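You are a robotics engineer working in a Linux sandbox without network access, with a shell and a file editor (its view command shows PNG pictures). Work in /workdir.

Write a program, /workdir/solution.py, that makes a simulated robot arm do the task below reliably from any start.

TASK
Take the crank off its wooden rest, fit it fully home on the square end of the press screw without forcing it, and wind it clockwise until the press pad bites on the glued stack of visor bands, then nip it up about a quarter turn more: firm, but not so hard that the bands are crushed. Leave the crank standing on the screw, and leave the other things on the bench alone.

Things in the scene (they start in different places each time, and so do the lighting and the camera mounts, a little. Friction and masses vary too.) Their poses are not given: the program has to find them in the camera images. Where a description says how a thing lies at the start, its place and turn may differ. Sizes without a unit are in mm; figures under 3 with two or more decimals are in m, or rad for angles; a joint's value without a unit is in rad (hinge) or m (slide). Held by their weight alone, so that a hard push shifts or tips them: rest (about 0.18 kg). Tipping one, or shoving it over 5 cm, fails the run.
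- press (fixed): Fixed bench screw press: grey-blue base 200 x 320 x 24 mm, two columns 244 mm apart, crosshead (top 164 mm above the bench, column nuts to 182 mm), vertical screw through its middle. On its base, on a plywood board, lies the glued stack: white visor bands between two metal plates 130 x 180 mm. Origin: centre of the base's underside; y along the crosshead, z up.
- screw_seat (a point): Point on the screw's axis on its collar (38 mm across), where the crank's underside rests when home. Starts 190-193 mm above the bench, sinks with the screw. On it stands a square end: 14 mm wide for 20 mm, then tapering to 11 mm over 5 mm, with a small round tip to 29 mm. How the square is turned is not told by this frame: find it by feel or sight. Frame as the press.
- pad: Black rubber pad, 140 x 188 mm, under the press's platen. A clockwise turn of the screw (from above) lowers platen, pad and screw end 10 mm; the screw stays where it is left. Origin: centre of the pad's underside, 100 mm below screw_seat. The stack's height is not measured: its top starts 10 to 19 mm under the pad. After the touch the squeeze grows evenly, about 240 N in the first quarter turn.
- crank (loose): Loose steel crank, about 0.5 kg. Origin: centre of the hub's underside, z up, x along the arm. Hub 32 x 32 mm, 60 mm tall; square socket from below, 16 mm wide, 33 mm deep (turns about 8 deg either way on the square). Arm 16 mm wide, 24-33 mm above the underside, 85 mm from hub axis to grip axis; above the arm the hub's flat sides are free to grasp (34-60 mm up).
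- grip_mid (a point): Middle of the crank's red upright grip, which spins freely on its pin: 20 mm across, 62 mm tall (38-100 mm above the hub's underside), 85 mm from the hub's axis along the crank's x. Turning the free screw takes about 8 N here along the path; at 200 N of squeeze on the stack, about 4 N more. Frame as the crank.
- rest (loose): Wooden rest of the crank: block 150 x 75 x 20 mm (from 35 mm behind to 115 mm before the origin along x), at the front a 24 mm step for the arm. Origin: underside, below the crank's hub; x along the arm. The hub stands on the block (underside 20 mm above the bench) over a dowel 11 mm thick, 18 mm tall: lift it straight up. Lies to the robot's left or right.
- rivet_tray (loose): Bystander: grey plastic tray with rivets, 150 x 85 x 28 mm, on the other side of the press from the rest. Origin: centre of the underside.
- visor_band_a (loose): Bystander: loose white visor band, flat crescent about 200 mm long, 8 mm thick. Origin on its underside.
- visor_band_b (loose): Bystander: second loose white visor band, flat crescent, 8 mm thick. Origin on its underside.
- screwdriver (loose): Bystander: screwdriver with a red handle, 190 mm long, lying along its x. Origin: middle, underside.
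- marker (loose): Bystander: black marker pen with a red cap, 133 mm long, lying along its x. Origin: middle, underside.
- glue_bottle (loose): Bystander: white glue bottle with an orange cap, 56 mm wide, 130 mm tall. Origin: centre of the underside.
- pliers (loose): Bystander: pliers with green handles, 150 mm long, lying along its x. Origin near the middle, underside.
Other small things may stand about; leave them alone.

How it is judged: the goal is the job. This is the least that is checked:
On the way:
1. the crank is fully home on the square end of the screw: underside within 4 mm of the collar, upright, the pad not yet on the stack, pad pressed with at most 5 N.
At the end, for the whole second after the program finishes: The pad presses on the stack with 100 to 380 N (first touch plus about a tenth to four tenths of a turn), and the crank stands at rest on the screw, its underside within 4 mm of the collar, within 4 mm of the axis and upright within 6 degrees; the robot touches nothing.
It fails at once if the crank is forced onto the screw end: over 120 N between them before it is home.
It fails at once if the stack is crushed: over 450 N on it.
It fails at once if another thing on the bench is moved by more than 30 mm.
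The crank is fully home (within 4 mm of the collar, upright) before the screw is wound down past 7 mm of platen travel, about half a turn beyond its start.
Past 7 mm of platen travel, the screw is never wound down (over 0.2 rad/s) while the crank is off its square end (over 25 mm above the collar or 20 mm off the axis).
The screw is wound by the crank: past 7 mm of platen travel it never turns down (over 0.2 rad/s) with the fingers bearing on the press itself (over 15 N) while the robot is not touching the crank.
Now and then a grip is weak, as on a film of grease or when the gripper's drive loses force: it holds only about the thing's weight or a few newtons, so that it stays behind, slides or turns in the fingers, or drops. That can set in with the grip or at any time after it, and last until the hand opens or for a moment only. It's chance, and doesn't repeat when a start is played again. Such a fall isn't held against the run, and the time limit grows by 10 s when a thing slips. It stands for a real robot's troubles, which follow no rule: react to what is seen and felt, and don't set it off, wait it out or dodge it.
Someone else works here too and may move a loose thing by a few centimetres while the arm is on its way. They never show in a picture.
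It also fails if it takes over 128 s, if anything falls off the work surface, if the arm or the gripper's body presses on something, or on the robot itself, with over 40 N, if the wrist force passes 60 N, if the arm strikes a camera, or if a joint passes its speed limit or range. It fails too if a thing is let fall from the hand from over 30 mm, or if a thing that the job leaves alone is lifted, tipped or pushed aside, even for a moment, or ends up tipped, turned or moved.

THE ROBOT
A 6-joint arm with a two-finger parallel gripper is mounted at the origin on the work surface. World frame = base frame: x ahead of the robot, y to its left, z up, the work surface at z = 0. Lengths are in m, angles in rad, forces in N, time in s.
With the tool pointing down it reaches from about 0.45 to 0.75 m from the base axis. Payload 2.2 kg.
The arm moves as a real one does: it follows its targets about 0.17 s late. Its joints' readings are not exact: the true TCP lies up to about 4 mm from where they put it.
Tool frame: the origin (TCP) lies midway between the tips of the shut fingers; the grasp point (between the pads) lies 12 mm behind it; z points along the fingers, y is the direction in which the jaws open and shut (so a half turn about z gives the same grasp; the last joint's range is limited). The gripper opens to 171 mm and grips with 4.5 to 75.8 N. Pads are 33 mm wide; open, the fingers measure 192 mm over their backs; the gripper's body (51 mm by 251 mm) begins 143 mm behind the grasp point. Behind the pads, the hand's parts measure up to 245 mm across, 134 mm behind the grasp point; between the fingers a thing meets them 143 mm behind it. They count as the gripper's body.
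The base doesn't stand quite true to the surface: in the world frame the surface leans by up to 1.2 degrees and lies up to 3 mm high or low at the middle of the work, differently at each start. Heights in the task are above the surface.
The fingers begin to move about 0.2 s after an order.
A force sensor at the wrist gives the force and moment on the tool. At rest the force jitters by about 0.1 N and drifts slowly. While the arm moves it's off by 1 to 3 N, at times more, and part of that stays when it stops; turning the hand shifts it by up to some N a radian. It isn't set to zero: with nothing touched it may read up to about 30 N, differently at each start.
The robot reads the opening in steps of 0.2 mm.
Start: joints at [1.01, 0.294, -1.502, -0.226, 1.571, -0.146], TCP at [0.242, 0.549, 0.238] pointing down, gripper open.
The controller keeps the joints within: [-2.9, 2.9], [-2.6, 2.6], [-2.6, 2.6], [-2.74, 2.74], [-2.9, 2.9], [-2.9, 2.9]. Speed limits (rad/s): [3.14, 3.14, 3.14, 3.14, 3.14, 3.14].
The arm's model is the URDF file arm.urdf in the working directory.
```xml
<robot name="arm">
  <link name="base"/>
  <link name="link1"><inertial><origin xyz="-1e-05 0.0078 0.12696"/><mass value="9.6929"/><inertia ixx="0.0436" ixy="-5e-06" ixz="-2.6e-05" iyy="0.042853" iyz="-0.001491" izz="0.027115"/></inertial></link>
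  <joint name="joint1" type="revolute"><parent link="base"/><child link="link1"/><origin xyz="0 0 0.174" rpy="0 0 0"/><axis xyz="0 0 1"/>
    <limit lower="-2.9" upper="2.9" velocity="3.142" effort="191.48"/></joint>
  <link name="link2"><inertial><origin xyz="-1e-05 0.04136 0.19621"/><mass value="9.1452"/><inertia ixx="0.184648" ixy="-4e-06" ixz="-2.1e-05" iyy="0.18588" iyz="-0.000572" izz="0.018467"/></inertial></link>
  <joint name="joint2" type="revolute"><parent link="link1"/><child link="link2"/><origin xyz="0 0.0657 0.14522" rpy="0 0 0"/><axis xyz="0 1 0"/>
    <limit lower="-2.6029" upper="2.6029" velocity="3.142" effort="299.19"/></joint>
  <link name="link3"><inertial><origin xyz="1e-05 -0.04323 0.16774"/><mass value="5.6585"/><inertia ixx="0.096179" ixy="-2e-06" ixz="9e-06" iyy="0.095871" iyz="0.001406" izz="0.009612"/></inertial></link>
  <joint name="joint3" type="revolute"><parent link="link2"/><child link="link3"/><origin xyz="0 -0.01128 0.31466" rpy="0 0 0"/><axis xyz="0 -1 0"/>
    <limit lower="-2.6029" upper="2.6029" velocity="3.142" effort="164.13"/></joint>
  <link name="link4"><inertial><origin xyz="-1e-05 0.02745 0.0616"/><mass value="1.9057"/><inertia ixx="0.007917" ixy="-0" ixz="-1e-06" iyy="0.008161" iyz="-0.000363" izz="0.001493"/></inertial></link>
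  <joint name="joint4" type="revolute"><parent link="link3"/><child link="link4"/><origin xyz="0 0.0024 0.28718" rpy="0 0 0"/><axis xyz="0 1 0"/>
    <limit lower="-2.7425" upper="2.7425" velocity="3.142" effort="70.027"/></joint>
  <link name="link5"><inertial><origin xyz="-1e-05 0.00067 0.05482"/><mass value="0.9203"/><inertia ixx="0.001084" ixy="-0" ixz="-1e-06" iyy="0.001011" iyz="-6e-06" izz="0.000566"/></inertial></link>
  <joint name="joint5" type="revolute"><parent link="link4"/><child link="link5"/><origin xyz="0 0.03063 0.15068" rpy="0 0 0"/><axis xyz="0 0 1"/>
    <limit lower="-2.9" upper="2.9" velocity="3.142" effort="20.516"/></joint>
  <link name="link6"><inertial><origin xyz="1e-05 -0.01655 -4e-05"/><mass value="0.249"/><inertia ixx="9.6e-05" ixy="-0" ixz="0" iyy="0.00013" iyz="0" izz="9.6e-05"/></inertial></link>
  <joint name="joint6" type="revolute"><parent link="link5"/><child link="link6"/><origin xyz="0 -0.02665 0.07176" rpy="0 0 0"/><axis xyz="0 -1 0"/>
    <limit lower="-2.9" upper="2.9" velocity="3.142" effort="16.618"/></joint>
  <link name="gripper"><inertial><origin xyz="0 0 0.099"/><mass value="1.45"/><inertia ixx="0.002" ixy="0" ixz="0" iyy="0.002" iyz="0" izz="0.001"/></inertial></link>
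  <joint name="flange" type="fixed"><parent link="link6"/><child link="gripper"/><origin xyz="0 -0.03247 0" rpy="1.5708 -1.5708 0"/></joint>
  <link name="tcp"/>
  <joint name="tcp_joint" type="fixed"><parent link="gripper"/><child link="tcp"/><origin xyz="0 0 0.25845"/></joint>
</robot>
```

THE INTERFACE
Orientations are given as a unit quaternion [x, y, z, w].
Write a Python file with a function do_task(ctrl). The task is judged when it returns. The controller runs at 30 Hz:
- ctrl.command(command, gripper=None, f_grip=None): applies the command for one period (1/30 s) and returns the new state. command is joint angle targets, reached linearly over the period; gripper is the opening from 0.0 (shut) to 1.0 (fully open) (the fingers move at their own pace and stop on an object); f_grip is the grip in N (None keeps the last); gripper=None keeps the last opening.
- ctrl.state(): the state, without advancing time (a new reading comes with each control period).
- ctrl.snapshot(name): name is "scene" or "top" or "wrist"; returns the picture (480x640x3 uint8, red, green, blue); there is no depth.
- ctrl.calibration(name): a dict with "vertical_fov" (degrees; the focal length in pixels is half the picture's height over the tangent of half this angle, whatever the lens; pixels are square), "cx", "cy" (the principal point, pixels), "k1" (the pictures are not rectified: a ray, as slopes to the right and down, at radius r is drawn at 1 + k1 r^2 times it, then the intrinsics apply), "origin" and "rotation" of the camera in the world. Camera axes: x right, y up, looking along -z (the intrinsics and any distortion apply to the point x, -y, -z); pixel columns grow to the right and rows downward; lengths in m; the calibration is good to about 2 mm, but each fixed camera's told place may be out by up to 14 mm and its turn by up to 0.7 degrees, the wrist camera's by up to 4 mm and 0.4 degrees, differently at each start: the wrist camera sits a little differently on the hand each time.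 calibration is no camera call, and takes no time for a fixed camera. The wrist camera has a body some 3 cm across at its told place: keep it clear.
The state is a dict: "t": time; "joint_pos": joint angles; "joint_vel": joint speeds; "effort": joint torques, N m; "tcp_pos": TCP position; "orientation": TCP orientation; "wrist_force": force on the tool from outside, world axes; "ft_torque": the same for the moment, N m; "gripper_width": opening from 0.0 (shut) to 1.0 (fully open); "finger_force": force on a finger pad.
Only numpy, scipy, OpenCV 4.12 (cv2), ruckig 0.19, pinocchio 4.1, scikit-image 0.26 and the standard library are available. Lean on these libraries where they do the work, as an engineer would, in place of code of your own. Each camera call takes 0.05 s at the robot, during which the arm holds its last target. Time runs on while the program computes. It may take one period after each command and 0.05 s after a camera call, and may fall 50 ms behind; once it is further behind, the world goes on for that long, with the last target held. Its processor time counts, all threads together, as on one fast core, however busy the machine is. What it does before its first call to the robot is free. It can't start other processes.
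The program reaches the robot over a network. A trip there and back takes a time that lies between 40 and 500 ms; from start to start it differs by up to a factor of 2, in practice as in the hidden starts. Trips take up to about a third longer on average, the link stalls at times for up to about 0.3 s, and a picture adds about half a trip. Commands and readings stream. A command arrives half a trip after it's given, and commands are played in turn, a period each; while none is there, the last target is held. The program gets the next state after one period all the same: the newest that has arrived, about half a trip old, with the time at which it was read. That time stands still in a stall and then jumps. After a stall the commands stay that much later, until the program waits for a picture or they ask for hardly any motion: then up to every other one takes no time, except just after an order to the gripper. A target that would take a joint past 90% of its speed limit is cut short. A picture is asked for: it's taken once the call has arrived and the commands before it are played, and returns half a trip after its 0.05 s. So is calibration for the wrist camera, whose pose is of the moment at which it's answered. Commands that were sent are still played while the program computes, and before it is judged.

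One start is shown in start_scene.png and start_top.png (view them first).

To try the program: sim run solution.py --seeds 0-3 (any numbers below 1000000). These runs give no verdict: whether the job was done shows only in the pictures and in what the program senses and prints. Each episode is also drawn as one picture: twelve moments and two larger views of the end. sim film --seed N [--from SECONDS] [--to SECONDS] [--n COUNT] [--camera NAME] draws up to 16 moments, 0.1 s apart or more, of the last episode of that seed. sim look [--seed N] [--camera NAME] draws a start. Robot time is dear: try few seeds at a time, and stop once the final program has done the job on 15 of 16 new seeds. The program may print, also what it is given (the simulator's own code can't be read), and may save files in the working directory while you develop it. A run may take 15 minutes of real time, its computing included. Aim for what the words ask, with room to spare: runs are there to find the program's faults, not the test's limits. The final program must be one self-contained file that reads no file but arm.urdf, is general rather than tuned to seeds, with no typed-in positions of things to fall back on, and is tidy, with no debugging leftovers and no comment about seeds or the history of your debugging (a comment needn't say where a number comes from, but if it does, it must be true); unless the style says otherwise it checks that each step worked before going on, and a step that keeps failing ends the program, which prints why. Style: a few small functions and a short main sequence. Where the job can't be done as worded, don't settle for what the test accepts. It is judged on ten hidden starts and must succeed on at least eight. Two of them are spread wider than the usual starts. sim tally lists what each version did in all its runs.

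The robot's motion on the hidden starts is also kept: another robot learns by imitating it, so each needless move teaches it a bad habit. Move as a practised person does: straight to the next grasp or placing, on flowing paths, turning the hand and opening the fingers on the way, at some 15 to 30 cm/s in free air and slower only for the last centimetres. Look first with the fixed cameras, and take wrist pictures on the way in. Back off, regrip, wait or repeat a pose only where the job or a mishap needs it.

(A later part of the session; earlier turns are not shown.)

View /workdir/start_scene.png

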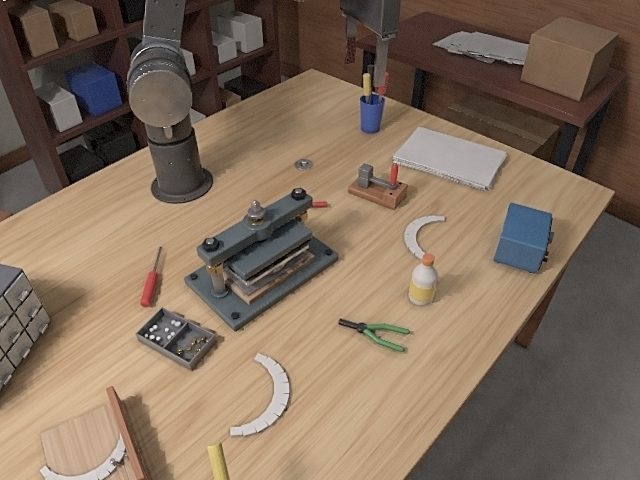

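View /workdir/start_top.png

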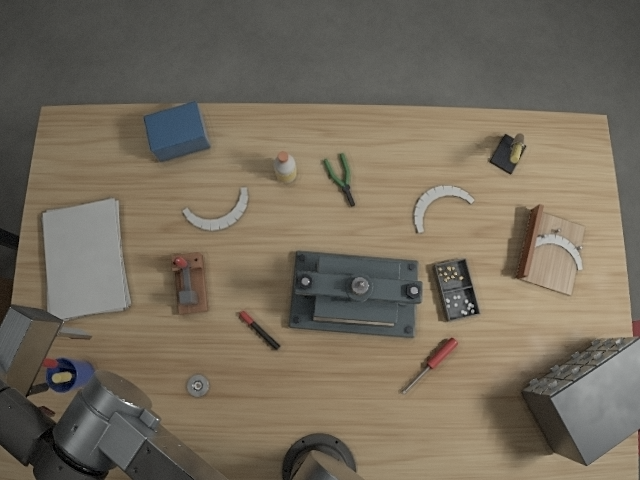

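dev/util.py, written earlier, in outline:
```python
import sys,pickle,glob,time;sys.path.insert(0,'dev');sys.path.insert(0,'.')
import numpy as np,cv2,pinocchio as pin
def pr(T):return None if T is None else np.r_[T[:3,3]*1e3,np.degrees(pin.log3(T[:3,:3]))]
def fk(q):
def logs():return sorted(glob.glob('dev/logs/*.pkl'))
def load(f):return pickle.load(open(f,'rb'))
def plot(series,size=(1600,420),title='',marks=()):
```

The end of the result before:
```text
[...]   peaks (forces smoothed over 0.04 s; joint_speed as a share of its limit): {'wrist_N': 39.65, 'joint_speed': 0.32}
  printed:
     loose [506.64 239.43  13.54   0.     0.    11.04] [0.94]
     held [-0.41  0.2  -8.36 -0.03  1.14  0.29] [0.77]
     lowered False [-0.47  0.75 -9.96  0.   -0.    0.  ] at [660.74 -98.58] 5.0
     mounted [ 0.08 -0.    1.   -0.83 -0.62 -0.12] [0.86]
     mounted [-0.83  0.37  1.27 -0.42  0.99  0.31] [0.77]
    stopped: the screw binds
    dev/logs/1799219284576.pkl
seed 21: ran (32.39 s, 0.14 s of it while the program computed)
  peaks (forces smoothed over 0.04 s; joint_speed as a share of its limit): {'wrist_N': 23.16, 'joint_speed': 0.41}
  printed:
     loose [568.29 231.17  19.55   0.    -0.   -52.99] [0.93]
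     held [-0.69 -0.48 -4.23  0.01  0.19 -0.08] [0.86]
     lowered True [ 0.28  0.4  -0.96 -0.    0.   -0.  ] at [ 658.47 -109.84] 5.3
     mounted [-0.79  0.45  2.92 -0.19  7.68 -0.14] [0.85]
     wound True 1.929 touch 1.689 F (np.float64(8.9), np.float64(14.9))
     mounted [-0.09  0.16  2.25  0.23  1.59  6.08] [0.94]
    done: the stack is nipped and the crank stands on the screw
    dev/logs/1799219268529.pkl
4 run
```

```bash
cd /workdir; python dev/show.py 3 9314993 9284576 9268529
```

View /workdir/z.png

View /workdir/z2.png

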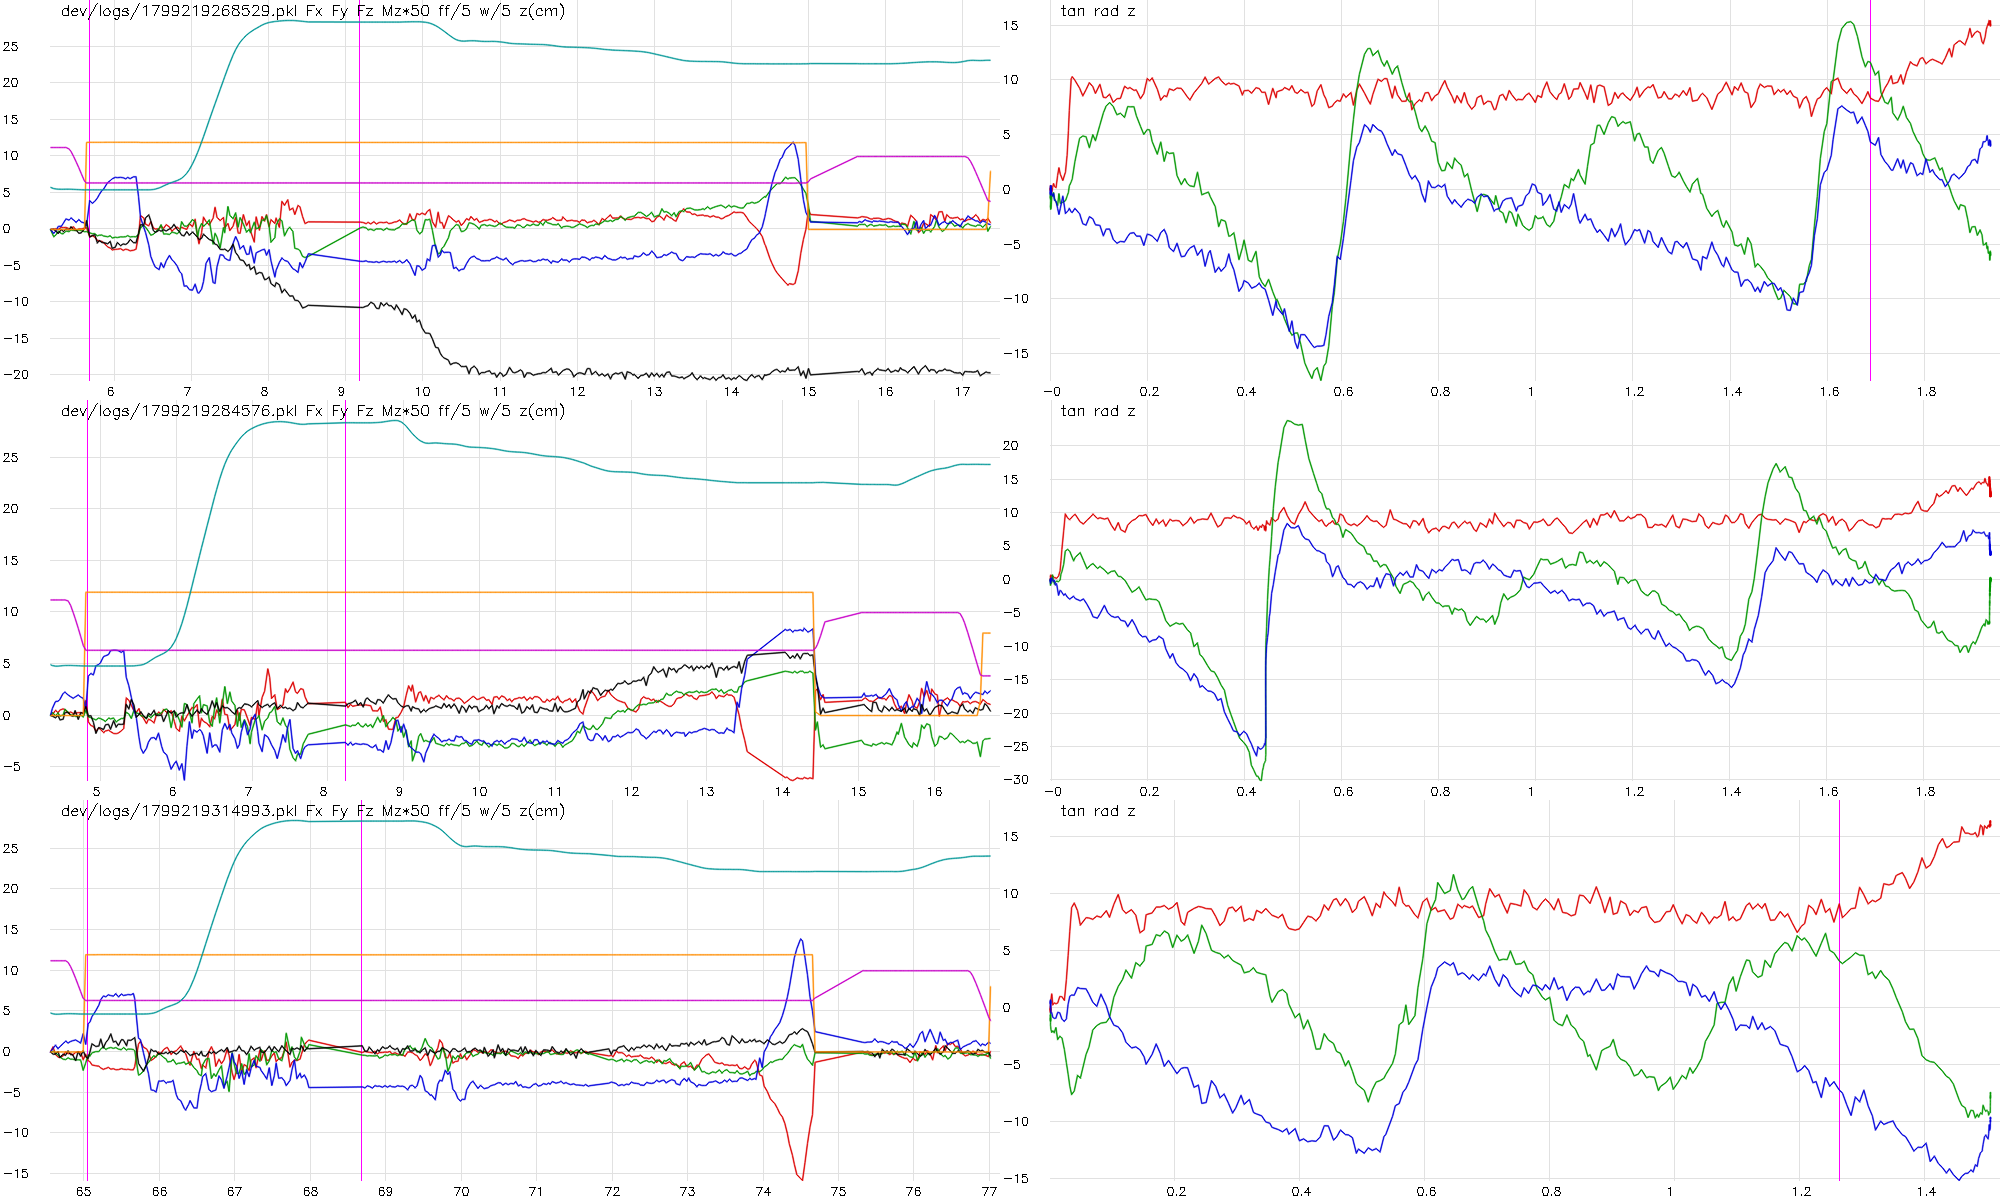

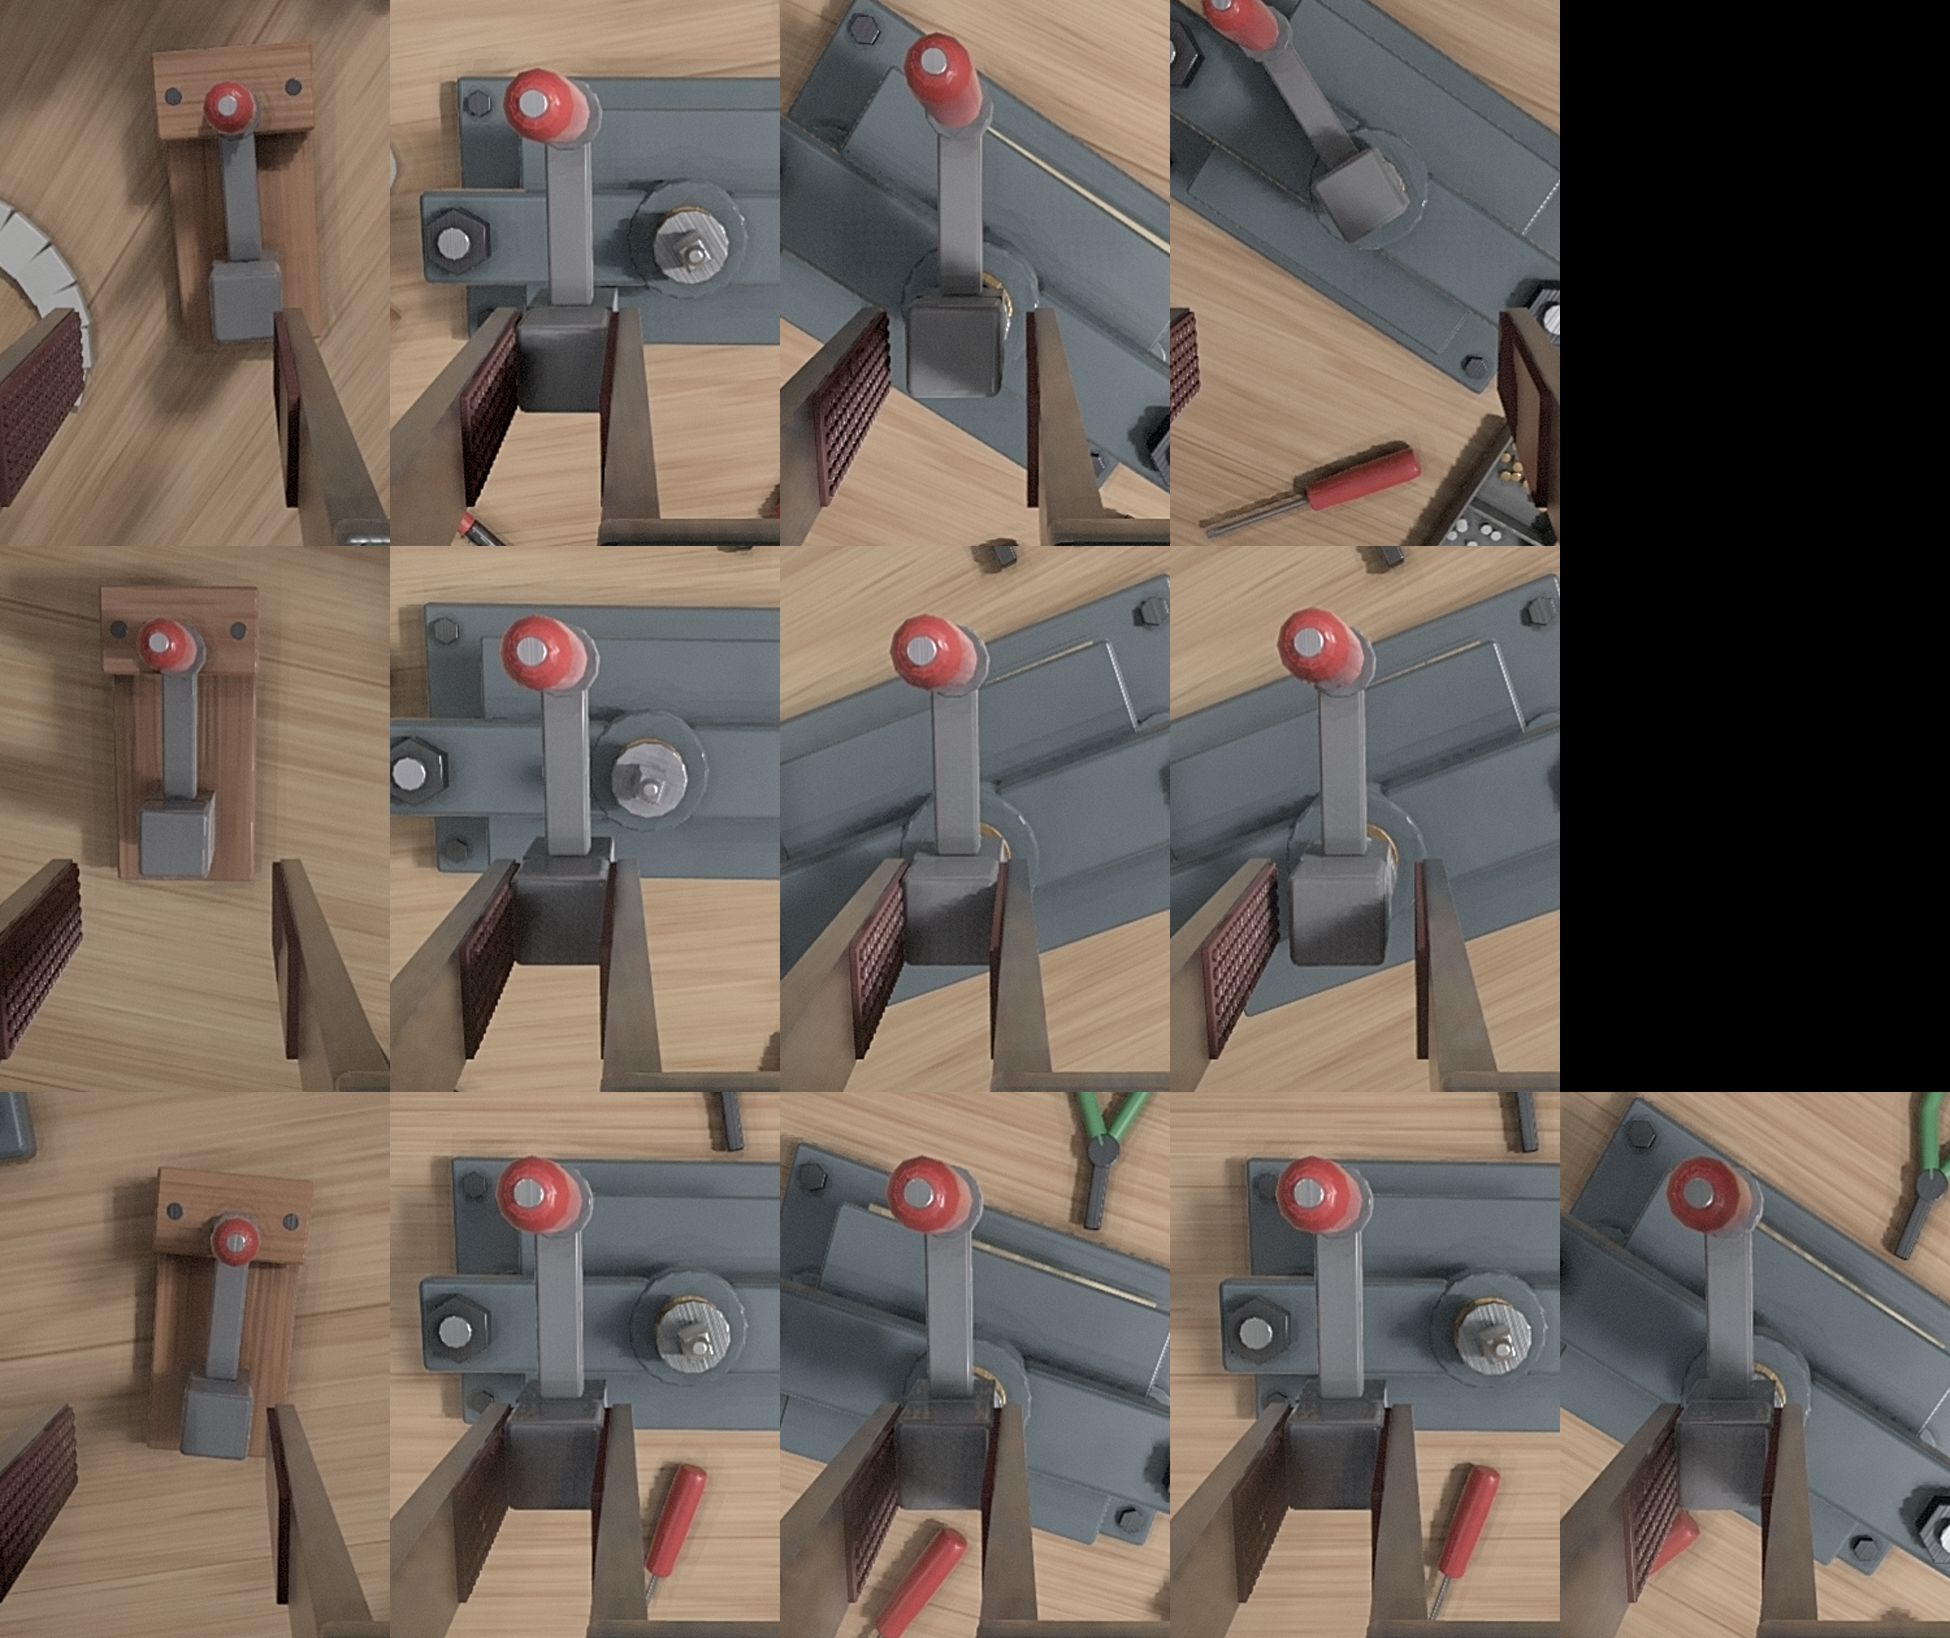

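```bash
cd /workdir; cat > dev/t17.py <<'E'
from util import *
d=load([f for f in logs() if sys.argv[1] in f][0]);S=[s[3] for s in d['steps']];ims=[]
t=np.array([s['t'] for s in S]);F=np.array([s['wrist_force'] for s in S]);Mo=np.array([s['ft_torque'] for s in S]);P=np.array([s['tcp_pos'] for s in S]);ff=np.array([s['finger_force'] for s in S]);W=np.array([s['gripper_width'] for s in S])*171
C=np.array([fk(s[0]) for s in d['steps']]);yaw=np.degrees(np.arctan2(C[:,1,0],C[:,0,0]))
for n,i,k in d['marks']:
    if n=='fit':
        sl=slice(i+45,i+300);z=i+50
        ims.append(plot([(t[sl],F[sl,j]-F[z,j]) for j in range(3)]+[(t[sl],(Mo[sl,2]-Mo[z,2])*50),(t[sl],np.clip((P[sl,2]-k['home'][2,3])*1e3-34,-5,35)),(t[sl],np.clip(yaw[sl]-yaw[z],-30,30))],(1000,450),'Fx Fy Fz Mz*50 height yaw'))
    if n=='carry':
        sl=slice(i-40,i+70);ims.append(plot([(t[sl],F[sl,j]-F[i-40,j]) for j in range(3)]+[(t[sl],ff[sl]/5),(t[sl],np.clip(P[sl,2]-P[i,2],0,.03)*1e3),(t[sl],W[sl]/5)],(1000,450),'carry'))
ims+=[ims[0]*0]*(len(ims)%2);cv2.imwrite('z.png',np.vstack([np.hstack(ims[i:i+2]) for i in range(0,len(ims),2)]))
E
python dev/t17.py 9314993
```

View /workdir/z.png

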